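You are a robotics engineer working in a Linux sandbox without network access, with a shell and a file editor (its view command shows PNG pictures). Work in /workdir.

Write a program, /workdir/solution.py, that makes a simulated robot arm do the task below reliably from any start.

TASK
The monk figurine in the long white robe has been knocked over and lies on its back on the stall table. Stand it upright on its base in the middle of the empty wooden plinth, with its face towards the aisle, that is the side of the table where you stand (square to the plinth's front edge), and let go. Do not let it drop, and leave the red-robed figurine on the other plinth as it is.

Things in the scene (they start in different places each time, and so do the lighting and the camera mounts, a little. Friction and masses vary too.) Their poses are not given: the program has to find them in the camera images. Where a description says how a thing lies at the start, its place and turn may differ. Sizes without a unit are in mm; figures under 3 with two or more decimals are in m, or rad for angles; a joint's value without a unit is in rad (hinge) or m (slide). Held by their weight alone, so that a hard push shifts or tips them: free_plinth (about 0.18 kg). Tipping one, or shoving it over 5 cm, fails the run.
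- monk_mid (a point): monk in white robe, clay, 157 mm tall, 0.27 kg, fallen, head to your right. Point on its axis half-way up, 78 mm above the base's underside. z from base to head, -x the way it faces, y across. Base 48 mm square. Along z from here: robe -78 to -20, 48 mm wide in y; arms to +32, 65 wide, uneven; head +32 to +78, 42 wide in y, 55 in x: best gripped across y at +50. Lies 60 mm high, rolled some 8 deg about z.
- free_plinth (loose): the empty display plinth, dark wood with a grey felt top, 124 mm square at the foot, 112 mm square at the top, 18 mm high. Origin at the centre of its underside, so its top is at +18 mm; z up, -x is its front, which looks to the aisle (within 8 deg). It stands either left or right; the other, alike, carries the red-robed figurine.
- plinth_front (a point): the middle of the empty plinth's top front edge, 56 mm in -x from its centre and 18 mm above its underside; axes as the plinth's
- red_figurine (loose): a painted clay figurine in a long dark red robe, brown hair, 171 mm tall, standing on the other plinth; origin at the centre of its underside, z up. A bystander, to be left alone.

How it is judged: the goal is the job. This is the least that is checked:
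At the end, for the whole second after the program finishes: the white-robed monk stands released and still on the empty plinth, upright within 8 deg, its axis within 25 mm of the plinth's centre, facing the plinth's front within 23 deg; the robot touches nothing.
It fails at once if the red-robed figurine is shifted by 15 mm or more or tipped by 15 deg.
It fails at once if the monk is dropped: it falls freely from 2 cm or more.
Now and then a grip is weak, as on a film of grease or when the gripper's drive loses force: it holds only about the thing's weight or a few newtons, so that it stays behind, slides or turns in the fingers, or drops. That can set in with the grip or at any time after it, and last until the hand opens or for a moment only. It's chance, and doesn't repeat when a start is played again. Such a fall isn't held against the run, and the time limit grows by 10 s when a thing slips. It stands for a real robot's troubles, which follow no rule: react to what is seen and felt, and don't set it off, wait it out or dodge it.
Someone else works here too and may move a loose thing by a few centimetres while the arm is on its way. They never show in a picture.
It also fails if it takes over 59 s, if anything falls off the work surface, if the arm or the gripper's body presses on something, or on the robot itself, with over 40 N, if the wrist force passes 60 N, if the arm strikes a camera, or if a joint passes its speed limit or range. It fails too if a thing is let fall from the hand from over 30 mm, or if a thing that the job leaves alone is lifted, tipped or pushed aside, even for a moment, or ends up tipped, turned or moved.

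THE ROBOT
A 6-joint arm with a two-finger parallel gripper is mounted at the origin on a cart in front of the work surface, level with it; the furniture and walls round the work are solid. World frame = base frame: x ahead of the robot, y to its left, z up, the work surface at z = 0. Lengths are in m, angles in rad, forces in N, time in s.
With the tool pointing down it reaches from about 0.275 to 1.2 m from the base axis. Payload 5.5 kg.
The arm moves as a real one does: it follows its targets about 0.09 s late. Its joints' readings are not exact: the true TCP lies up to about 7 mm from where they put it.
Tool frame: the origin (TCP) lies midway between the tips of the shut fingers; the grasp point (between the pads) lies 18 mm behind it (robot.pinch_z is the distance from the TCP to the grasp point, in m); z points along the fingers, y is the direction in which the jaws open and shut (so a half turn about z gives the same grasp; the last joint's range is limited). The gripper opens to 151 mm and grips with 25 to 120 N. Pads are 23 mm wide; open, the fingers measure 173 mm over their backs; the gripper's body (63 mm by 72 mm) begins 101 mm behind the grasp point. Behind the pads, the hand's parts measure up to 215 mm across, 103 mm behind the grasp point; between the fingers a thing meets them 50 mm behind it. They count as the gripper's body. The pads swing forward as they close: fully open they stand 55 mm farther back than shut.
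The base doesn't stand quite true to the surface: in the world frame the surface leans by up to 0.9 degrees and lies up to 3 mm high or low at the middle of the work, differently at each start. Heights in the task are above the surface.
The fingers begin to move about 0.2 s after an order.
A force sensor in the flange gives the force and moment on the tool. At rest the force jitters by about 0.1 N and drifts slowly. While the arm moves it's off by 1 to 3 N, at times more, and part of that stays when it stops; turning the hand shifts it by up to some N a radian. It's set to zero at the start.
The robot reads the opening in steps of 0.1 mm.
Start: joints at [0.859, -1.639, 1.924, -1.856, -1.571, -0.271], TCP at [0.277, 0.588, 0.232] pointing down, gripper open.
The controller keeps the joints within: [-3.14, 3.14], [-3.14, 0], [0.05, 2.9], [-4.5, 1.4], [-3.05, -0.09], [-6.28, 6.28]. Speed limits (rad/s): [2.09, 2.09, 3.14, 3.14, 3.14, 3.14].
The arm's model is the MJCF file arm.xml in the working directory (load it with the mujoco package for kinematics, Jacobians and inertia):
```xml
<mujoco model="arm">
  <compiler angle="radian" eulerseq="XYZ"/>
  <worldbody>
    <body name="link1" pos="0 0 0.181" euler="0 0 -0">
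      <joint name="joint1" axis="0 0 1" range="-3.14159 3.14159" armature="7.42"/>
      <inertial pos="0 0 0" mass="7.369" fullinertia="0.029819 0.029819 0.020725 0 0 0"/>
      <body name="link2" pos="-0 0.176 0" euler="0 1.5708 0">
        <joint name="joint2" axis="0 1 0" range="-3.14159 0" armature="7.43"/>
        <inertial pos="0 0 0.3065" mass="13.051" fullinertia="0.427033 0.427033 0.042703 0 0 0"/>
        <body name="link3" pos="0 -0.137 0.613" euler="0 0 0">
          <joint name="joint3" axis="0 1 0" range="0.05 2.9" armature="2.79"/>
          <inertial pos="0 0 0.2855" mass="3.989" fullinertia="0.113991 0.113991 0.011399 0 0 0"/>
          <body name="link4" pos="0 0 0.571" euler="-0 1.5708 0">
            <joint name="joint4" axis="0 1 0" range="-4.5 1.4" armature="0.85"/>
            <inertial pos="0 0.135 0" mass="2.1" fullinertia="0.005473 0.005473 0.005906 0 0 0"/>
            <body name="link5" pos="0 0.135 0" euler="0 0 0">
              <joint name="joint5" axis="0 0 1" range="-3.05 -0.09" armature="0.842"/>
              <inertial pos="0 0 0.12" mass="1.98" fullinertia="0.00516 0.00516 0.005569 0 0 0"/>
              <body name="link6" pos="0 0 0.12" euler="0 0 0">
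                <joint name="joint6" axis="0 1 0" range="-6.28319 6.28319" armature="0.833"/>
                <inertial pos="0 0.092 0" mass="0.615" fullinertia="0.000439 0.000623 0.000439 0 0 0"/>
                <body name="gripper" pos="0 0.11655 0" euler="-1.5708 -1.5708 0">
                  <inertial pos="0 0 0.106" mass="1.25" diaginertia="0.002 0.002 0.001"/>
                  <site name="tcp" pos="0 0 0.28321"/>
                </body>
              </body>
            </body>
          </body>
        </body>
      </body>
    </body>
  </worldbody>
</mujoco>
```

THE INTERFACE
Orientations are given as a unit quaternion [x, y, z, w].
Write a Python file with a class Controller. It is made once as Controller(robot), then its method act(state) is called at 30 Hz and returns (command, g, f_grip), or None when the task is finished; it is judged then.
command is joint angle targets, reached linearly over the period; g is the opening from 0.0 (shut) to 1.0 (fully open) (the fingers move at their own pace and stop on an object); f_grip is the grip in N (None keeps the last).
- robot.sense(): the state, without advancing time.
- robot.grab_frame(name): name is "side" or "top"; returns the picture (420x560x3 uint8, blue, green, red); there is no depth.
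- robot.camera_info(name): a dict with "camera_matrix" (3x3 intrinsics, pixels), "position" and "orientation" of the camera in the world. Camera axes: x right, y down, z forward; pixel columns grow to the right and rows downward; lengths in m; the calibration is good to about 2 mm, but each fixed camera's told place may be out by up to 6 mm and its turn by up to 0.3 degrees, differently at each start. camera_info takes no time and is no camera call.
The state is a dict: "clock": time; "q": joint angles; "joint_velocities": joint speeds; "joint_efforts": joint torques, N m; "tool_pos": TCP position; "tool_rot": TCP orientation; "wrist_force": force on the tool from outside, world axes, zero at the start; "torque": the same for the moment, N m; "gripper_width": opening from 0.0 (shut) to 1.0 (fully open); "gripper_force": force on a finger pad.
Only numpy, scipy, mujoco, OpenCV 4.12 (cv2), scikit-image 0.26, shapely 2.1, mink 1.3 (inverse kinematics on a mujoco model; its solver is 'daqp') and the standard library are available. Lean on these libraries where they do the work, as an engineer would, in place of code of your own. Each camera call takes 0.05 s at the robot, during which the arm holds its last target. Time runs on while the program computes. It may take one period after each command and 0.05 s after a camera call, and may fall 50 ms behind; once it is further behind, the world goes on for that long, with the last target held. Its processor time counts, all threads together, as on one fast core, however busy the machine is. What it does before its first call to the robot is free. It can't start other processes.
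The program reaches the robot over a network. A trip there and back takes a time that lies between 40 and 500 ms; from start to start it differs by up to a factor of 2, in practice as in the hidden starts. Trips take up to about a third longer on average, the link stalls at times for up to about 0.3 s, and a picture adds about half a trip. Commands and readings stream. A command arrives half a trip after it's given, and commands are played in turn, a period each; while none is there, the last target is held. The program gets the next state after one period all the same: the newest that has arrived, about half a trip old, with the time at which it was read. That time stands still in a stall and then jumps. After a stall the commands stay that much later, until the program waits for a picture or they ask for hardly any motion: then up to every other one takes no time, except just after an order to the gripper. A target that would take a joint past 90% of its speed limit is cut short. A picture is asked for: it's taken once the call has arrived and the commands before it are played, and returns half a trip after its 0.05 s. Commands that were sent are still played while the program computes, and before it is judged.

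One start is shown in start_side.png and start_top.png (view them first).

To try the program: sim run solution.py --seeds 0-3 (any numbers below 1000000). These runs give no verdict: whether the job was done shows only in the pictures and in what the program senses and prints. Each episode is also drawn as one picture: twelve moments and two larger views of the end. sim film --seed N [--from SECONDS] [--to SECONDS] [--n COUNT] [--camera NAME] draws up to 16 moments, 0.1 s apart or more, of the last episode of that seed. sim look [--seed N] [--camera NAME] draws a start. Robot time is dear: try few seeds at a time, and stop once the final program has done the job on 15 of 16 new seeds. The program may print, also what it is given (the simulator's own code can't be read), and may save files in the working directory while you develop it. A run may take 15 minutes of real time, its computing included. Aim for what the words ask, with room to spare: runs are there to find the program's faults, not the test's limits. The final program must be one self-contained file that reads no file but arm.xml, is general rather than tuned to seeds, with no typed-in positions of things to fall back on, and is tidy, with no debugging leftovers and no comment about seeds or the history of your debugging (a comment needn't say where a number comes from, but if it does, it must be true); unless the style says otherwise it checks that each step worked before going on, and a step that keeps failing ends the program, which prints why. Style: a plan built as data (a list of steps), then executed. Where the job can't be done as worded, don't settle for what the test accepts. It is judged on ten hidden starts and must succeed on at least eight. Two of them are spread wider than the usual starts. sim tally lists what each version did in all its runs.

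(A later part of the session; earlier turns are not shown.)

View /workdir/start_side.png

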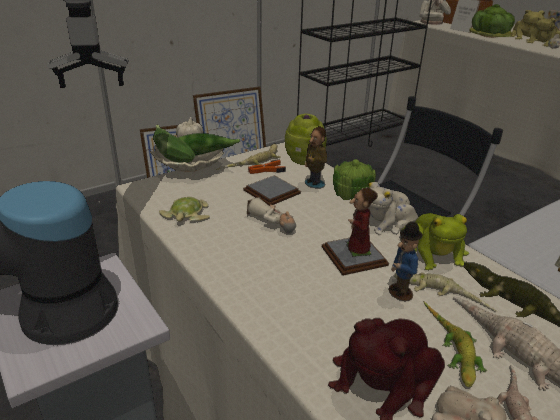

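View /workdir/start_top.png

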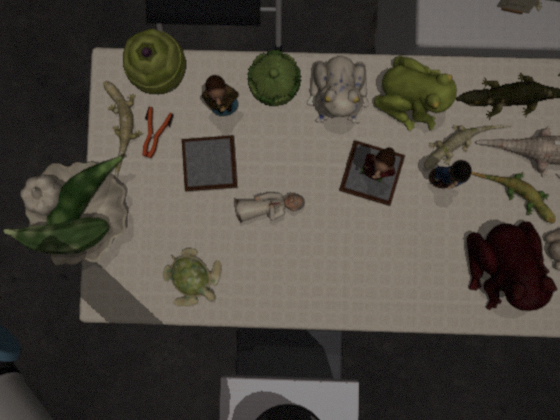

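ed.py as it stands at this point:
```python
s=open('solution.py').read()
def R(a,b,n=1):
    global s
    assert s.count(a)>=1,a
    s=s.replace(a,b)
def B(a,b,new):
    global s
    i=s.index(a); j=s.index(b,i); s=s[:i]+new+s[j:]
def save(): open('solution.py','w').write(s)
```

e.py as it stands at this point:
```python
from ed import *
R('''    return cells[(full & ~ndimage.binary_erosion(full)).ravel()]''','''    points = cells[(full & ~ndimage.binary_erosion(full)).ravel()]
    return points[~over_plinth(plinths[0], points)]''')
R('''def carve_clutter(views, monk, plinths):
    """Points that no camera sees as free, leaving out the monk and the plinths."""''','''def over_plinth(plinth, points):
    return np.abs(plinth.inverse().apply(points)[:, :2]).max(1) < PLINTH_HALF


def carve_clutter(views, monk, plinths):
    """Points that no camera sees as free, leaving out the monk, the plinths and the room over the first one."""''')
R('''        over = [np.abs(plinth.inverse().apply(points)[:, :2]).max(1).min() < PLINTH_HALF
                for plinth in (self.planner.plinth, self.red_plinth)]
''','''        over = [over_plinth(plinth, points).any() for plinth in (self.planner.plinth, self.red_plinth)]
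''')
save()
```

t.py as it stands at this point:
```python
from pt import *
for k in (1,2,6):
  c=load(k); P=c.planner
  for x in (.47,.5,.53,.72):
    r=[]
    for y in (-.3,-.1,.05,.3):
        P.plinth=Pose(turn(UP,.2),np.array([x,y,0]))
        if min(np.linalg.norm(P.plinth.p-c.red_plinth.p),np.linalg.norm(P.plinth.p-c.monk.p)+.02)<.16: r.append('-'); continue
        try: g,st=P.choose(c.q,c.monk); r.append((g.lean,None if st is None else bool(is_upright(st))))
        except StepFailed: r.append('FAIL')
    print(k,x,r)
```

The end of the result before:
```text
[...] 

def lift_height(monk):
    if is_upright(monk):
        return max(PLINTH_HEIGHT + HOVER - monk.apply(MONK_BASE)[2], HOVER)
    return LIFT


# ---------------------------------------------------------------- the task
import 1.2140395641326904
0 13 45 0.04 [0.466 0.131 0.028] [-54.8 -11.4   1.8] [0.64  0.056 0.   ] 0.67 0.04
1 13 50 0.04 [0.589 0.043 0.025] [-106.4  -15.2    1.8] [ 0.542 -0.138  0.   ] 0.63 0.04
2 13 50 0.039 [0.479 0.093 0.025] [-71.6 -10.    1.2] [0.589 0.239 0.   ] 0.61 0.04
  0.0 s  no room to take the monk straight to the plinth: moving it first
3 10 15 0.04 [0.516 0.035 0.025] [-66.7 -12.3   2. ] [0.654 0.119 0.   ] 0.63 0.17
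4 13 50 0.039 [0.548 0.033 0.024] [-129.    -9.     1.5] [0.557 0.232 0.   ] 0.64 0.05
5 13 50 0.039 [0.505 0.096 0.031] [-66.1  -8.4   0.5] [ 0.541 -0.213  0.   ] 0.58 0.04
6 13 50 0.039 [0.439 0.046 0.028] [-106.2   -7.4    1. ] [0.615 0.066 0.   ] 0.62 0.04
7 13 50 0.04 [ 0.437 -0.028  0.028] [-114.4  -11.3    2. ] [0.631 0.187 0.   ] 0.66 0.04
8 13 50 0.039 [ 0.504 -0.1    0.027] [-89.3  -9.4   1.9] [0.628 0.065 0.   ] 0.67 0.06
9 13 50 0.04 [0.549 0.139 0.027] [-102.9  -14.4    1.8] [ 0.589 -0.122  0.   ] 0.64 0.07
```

```bash
cd /workdir; cat > e.py <<'E'
from ed import *
B("STOPOVER_GRIPS = ","\n# `tool` is the tool's pose in the monk's",'''STOPOVER_GRIPS = [(MONK_HEAD, 45), (MONK_HEAD, 30), (MONK_HEAD, 15), (MONK_SKIRT, 0), (MONK_SKIRT, -15),
                  (MONK_SKIRT, 15), (MONK_HEAD, 0), (MONK_HEAD, -15)]
''')
save()
E
python e.py; sim run solution.py --seeds 100-107
```

```text
seed 100: ran (21.43 s, 1.46 s of it while the program computed)
  peaks (forces smoothed over 0.04 s; joint_speed as a share of its limit): {'wrist_N': 9.82, 'joint_speed': 0.6}
  printed:
     19.9 s  the monk stands 3 mm from the plinth's middle, turned 1 deg, leaning 2 deg
seed 101: ran (23.53 s, 1.51 s of it while the program computed)
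  peaks (forces smoothed over 0.04 s; joint_speed as a share of its limit): {'wrist_N': 11.29, 'joint_speed': 0.59}
  printed:
     21.9 s  the monk stands 1 mm from the plinth's middle, turned 3 deg, leaning 1 deg
seed 102: ran (23.33 s, 2.02 s of it while the program computed)
  peaks (forces smoothed over 0.04 s; joint_speed as a share of its limit): {'wrist_N': 8.19, 'joint_speed': 0.59}; upsets: ['white_monk was moved 26 mm at 2.6 s']
  printed:
      4.1 s  aim failed: the monk has moved by 25 mm
     21.8 s  the monk stands 3 mm from the plinth's middle, turned 2 deg, leaning 2 deg
seed 103: ran (24.33 s, 1.78 s of it while the program computed)
  peaks (forces smoothed over 0.04 s; joint_speed as a share of its limit): {'wrist_N': 10.95, 'joint_speed': 0.59}; upsets: ['white_monk was moved 18 mm at 2.7 s']
  printed:
      4.3 s  aim failed: the monk has moved by 18 mm
     22.7 s  the monk stands 1 mm from the plinth's middle, turned 3 deg, leaning 1 deg
seed 104: ran (23.17 s, 1.63 s of it while the program computed)
  peaks (forces smoothed over 0.04 s; joint_speed as a share of its limit): {'wrist_N': 9.21, 'joint_speed': 0.6}
  printed:
     21.6 s  the monk stands 2 mm from the plinth's middle, turned 9 deg, leaning 1 deg
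seed 105: ran (24.51 s, 1.82 s of it while the program computed)
  peaks (forces smoothed over 0.04 s; joint_speed as a share of its limit): {'wrist_N': 9.52, 'joint_speed': 0.59}; upsets: ['white_monk was moved 29 mm at 3.0 s']
  printed:
      4.4 s  aim failed: the monk has moved by 29 mm
     23.0 s  the monk stands 3 mm from the plinth's middle, turned 1 deg, leaning 1 deg
seed 106: ran (24.48 s, 1.87 s of it while the program computed)
  peaks (forces smoothed over 0.04 s; joint_speed as a share of its limit): {'wrist_N': 10.73, 'joint_speed': 0.59}
  printed:
     22.9 s  the monk stands 2 mm from the plinth's middle, turned 6 deg, leaning 1 deg
seed 107: ran (21.48 s, 1.66 s of it while the program computed)
  peaks (forces smoothed over 0.04 s; joint_speed as a share of its limit): {'wrist_N': 10.62, 'joint_speed': 0.59}
  printed:
     20.0 s  the monk stands 3 mm from the plinth's middle, turned 2 deg, leaning 1 deg
seed 100 drawn, picture: /workdir/pics/film_54_100.png
seed 101 drawn, picture: /workdir/pics/film_54_101.png
seed 102 drawn, picture: /workdir/pics/film_54_102.png
seed 103 drawn, picture: /workdir/pics/film_54_103.png
seed 104 drawn, picture: /workdir/pics/film_54_104.png
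seed 105 drawn, picture: /workdir/pics/film_54_105.png
seed 106 drawn, picture: /workdir/pics/film_54_106.png
seed 107 drawn, picture: /workdir/pics/film_54_107.png
8 run
```

```bash
cd /workdir; sim run solution.py --seeds 108-115 | grep -v drawn; cat > t.py <<'E'
import cv2,glob,numpy as np
o=[]
for s in range(100,116):
    im=cv2.imread(glob.glob(f'pics/film_*_{s}.png')[0]); o.append(np.vstack([im[780:960,140:470],im[770:990,800:1130]]))
o=[cv2.resize(i,None,fx=1.4,fy=1.4,interpolation=cv2.INTER_CUBIC) for i in o]
for n,k in(('a',0),('b',8)): cv2.imwrite(n+'.png',np.vstack([np.hstack(o[k+i:k+i+4]) for i in (0,4)]))
E
python t.py
```

View /workdir/a.png

View /workdir/b.png

```text
seed 108: ran (23.7 s, 2.4 s of it while the program computed)
  peaks (forces smoothed over 0.04 s; joint_speed as a share of its limit): {'wrist_N': 11.8, 'joint_speed': 0.6}; upsets: ['white_monk was moved 27 mm at 2.9 s']
  printed:
      4.5 s  aim failed: the monk has moved by 29 mm
     22.1 s  the monk stands 2 mm from the plinth's middle, turned 3 deg, leaning 2 deg
seed 109: ran (23.79 s, 1.7 s of it while the program computed)
  peaks (forces smoothed over 0.04 s; joint_speed as a share of its limit): {'wrist_N': 10.37, 'joint_speed': 0.59}
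  printed:
     22.2 s  the monk stands 3 mm from the plinth's middle, turned 7 deg, leaning 0 deg
seed 110: ran (24.84 s, 1.75 s of it while the program computed)
  peaks (forces smoothed over 0.04 s; joint_speed as a share of its limit): {'wrist_N': 12.75, 'joint_speed': 0.59}
  printed:
     23.2 s  the monk stands 4 mm from the plinth's middle, turned 0 deg, leaning 1 deg
seed 111: ran (20.85 s, 1.66 s of it while the program computed)
  peaks (forces smoothed over 0.04 s; joint_speed as a share of its limit): {'wrist_N': 8.32, 'joint_speed': 0.6}
  printed:
     19.3 s  the monk stands 1 mm from the plinth's middle, turned 2 deg, leaning 1 deg
seed 112: ran (23.08 s, 1.68 s of it while the program computed)
  peaks (forces smoothed over 0.04 s; joint_speed as a share of its limit): {'wrist_N': 9.61, 'joint_speed': 0.59}
  printed:
     21.5 s  the monk stands 3 mm from the plinth's middle, turned 1 deg, leaning 2 deg
seed 113: ran (24.12 s, 1.81 s of it while the program computed)
  peaks (forces smoothed over 0.04 s; joint_speed as a share of its limit): {'wrist_N': 9.61, 'joint_speed': 0.6}
  printed:
     22.5 s  the monk stands 2 mm from the plinth's middle, turned 1 deg, leaning 1 deg
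seed 114: ran (23.02 s, 1.86 s of it while the program computed)
  peaks (forces smoothed over 0.04 s; joint_speed as a share of its limit): {'wrist_N': 13.56, 'joint_speed': 0.59}
  printed:
     21.4 s  the monk stands 3 mm from the plinth's middle, turned 3 deg, leaning 1 deg
seed 115: ran (22.35 s, 1.78 s of it while the program computed)
  peaks (forces smoothed over 0.04 s; joint_speed as a share of its limit): {'wrist_N': 12.02, 'joint_speed': 0.6}
  printed:
     20.8 s  the monk stands 1 mm from the plinth's middle, turned 1 deg, leaning 1 deg
8 run
```

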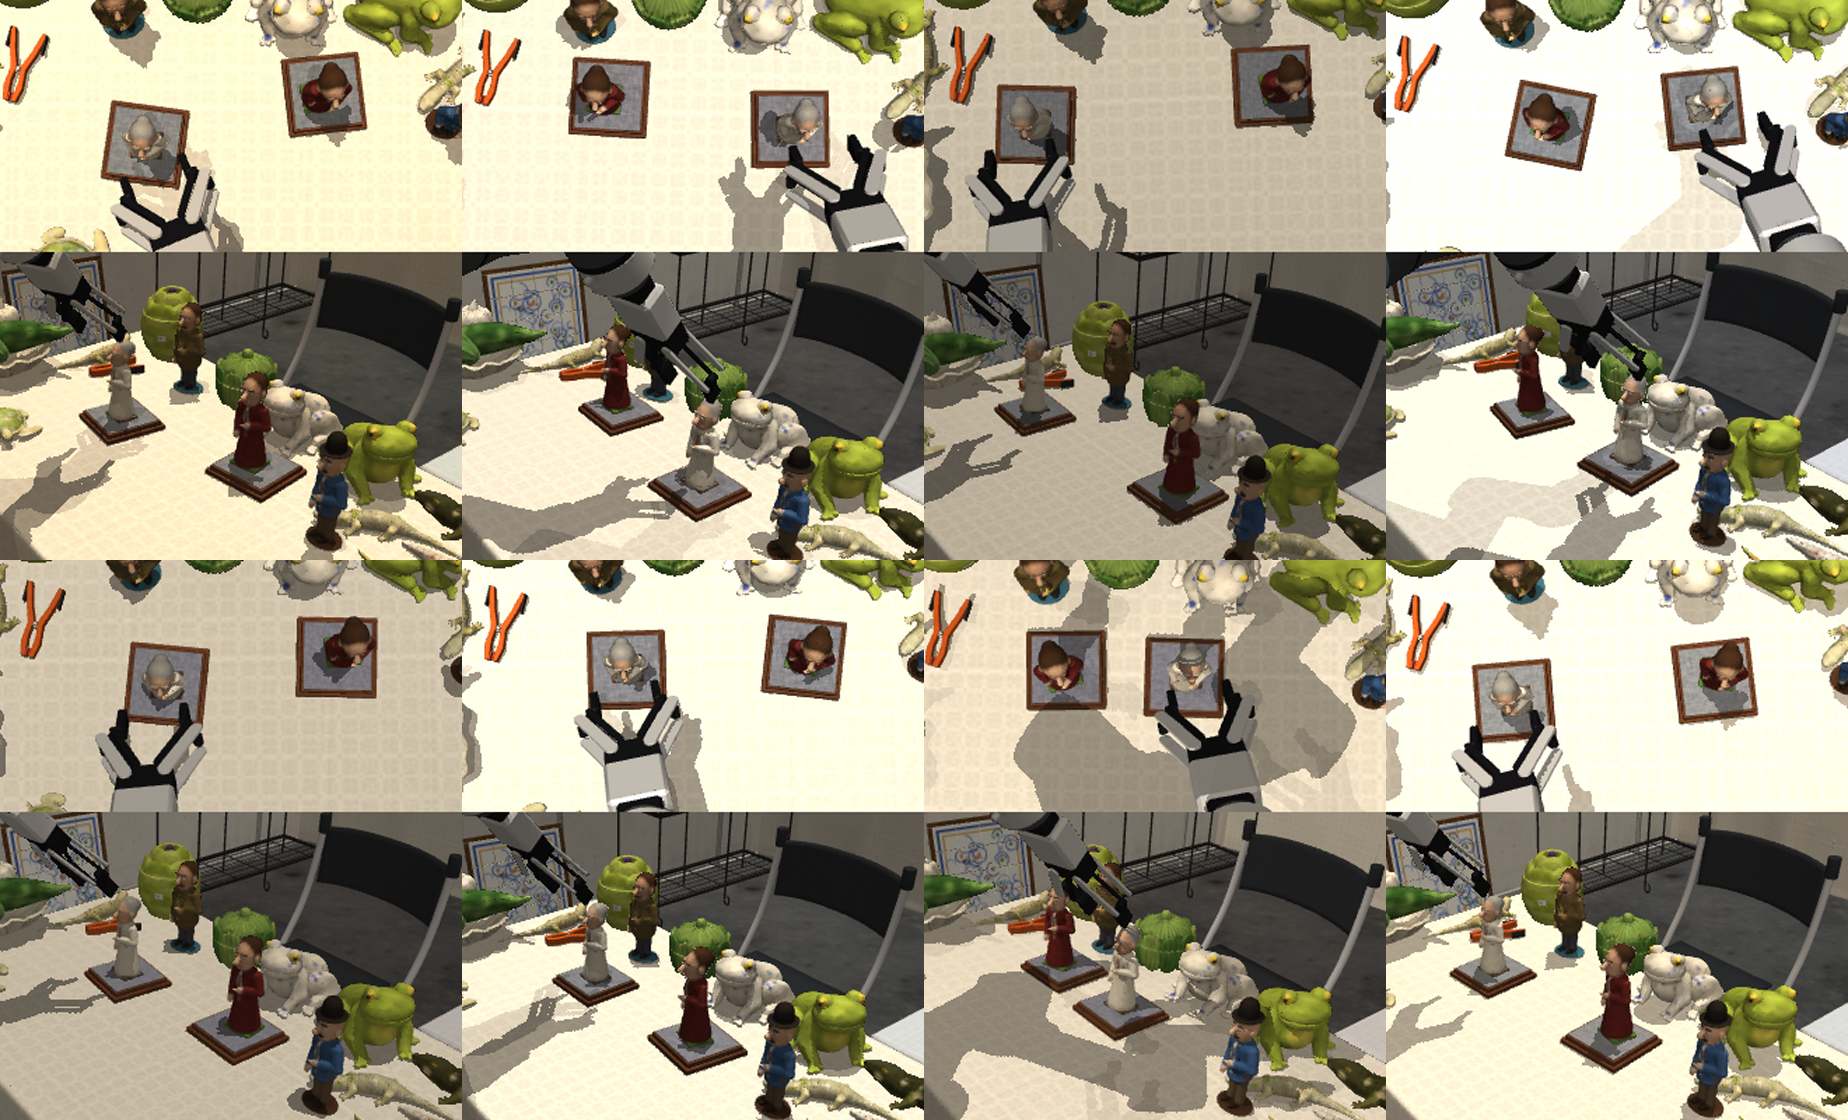

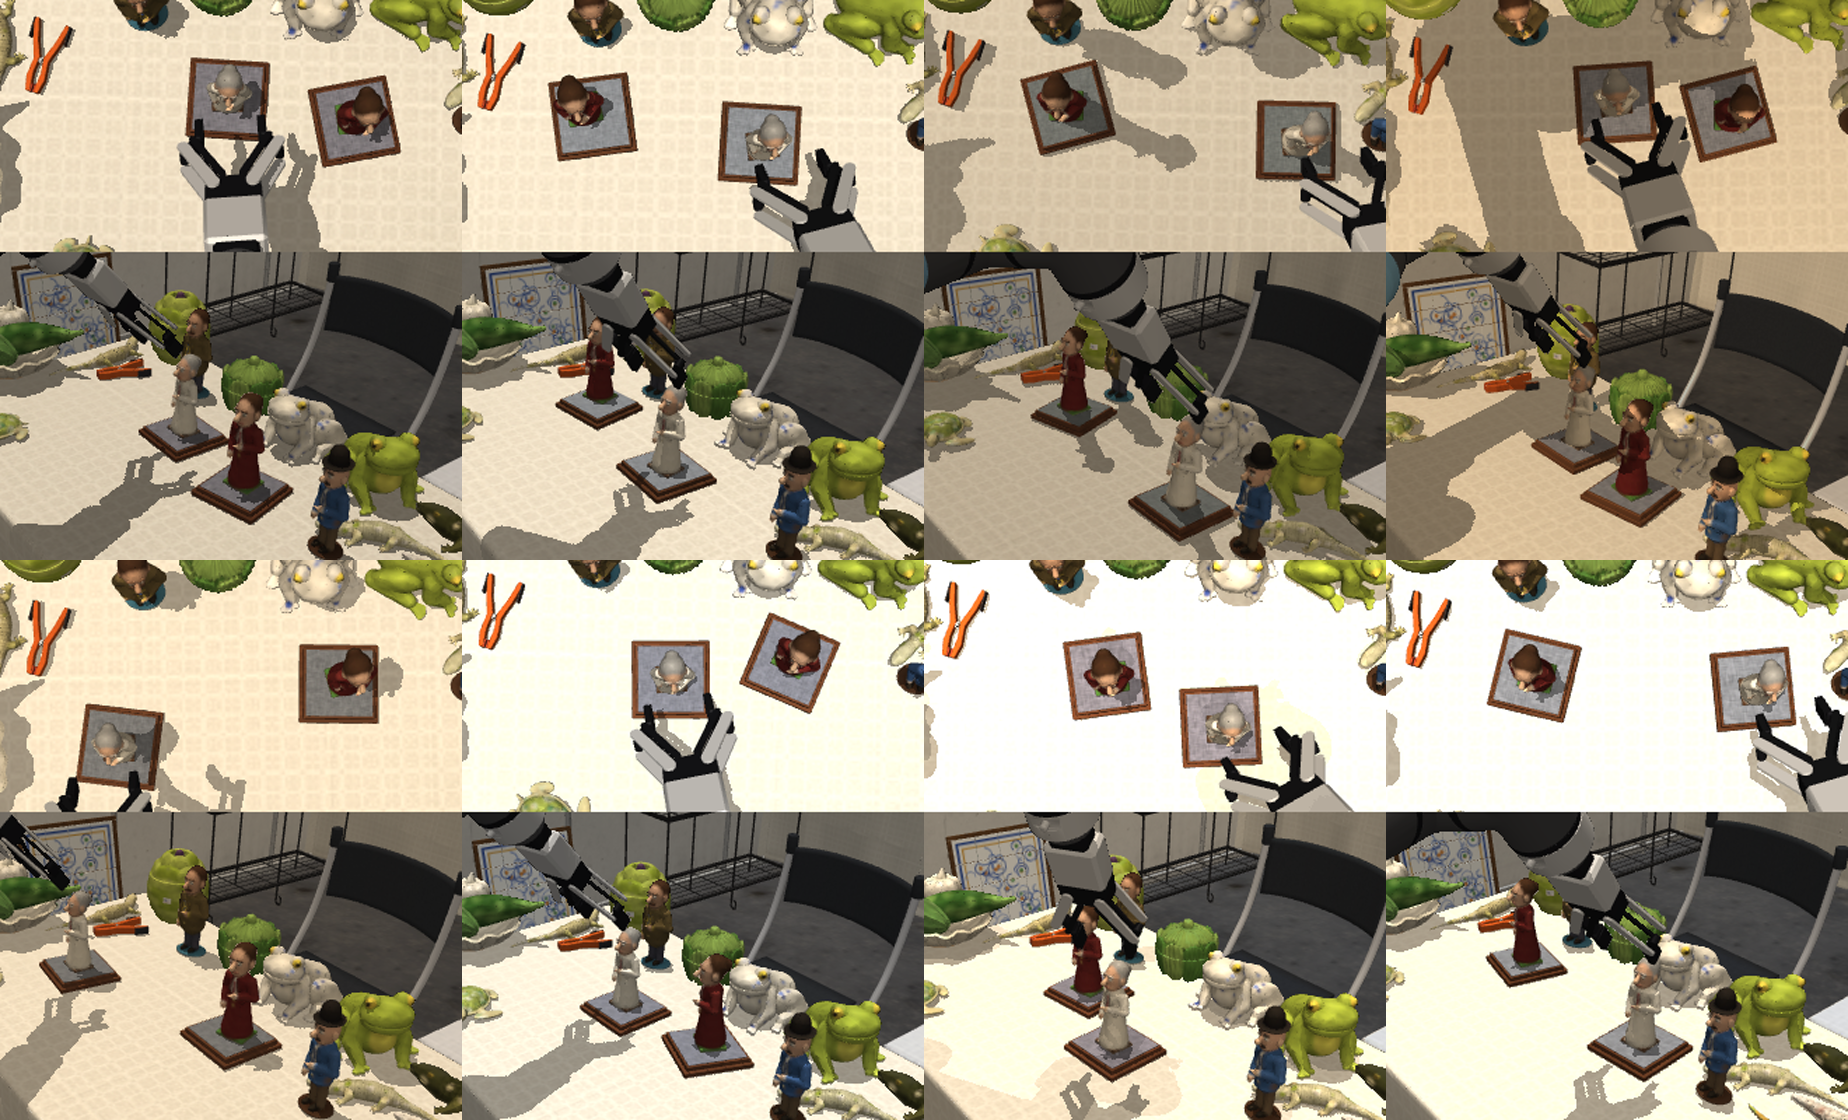

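```bash
cd /workdir; sim tally | cut -c1-200; mkdir -p dev; for f in *.py *.sh a.png b.png c.png data logs; do [ "$f" = solution.py ] || mv $f dev/; done; rm -rf __pycache__; ls; grep -n -i -E 'seed|debug|pickle|open\(' solution.py
```

```text
versions 1-3: 12 runs
version 4, dev.py: 3 runs, on seeds 2-4; peak wrist force 44 N, highest fall 0 mm, largest shift of a thing to be left alone 1 mm
version 5, dev.py: 6 runs, on seeds 5-10; peak wrist force 49 N, highest fall 11 mm, largest shift of a thing to be left alone 1 mm
version 6, dev.py: 5 runs, on seeds 6,9-12; peak wrist force 15 N, highest fall 0 mm, largest shift of a thing to be left alone 1 mm
version 7, dev.py: 4 runs, on seeds 20-23; peak wrist force 17 N, highest fall 12 mm, largest shift of a thing to be left alone 1 mm
version 8, dev.py: 1 runs, on seeds 23; peak wrist force 21 N, highest fall 0 mm, largest shift of a thing to be left alone 1 mm
version 9, dev.py: 3 runs, on seeds 20-22; peak wrist force 18 N, highest fall 14 mm, largest shift of a thing to be left alone 1 mm
version 10, dev.py: 8 runs, on seeds 30-37; peak wrist force 54 N, highest fall 0 mm, largest shift of a thing to be left alone 1 mm
version 11, dev.py: 1 runs, on seeds 32; peak wrist force 12 N, highest fall 0 mm, largest shift of a thing to be left alone 1 mm
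version 12, dev.py: 1 runs, on seeds 40; peak wrist force 10 N, highest fall 0 mm, largest shift of a thing to be left alone 1 mm
version 13, dev.py: 1 runs, on seeds 41; peak wrist force 18 N, highest fall 0 mm, largest shift of a thing to be left alone 1 mm
version 14, dev.py: 1 runs, on seeds 41; peak wrist force 18 N, highest fall 0 mm, largest shift of a thing to be left alone 1 mm
version 15, solution.py as it stands: 16 runs, on seeds 100-115; peak wrist force 14 N, highest fall 0 mm, largest shift of a thing to be left alone 1 mm
arm.xml
dev
pics
solution.py
start_side.png
start_top.png
```

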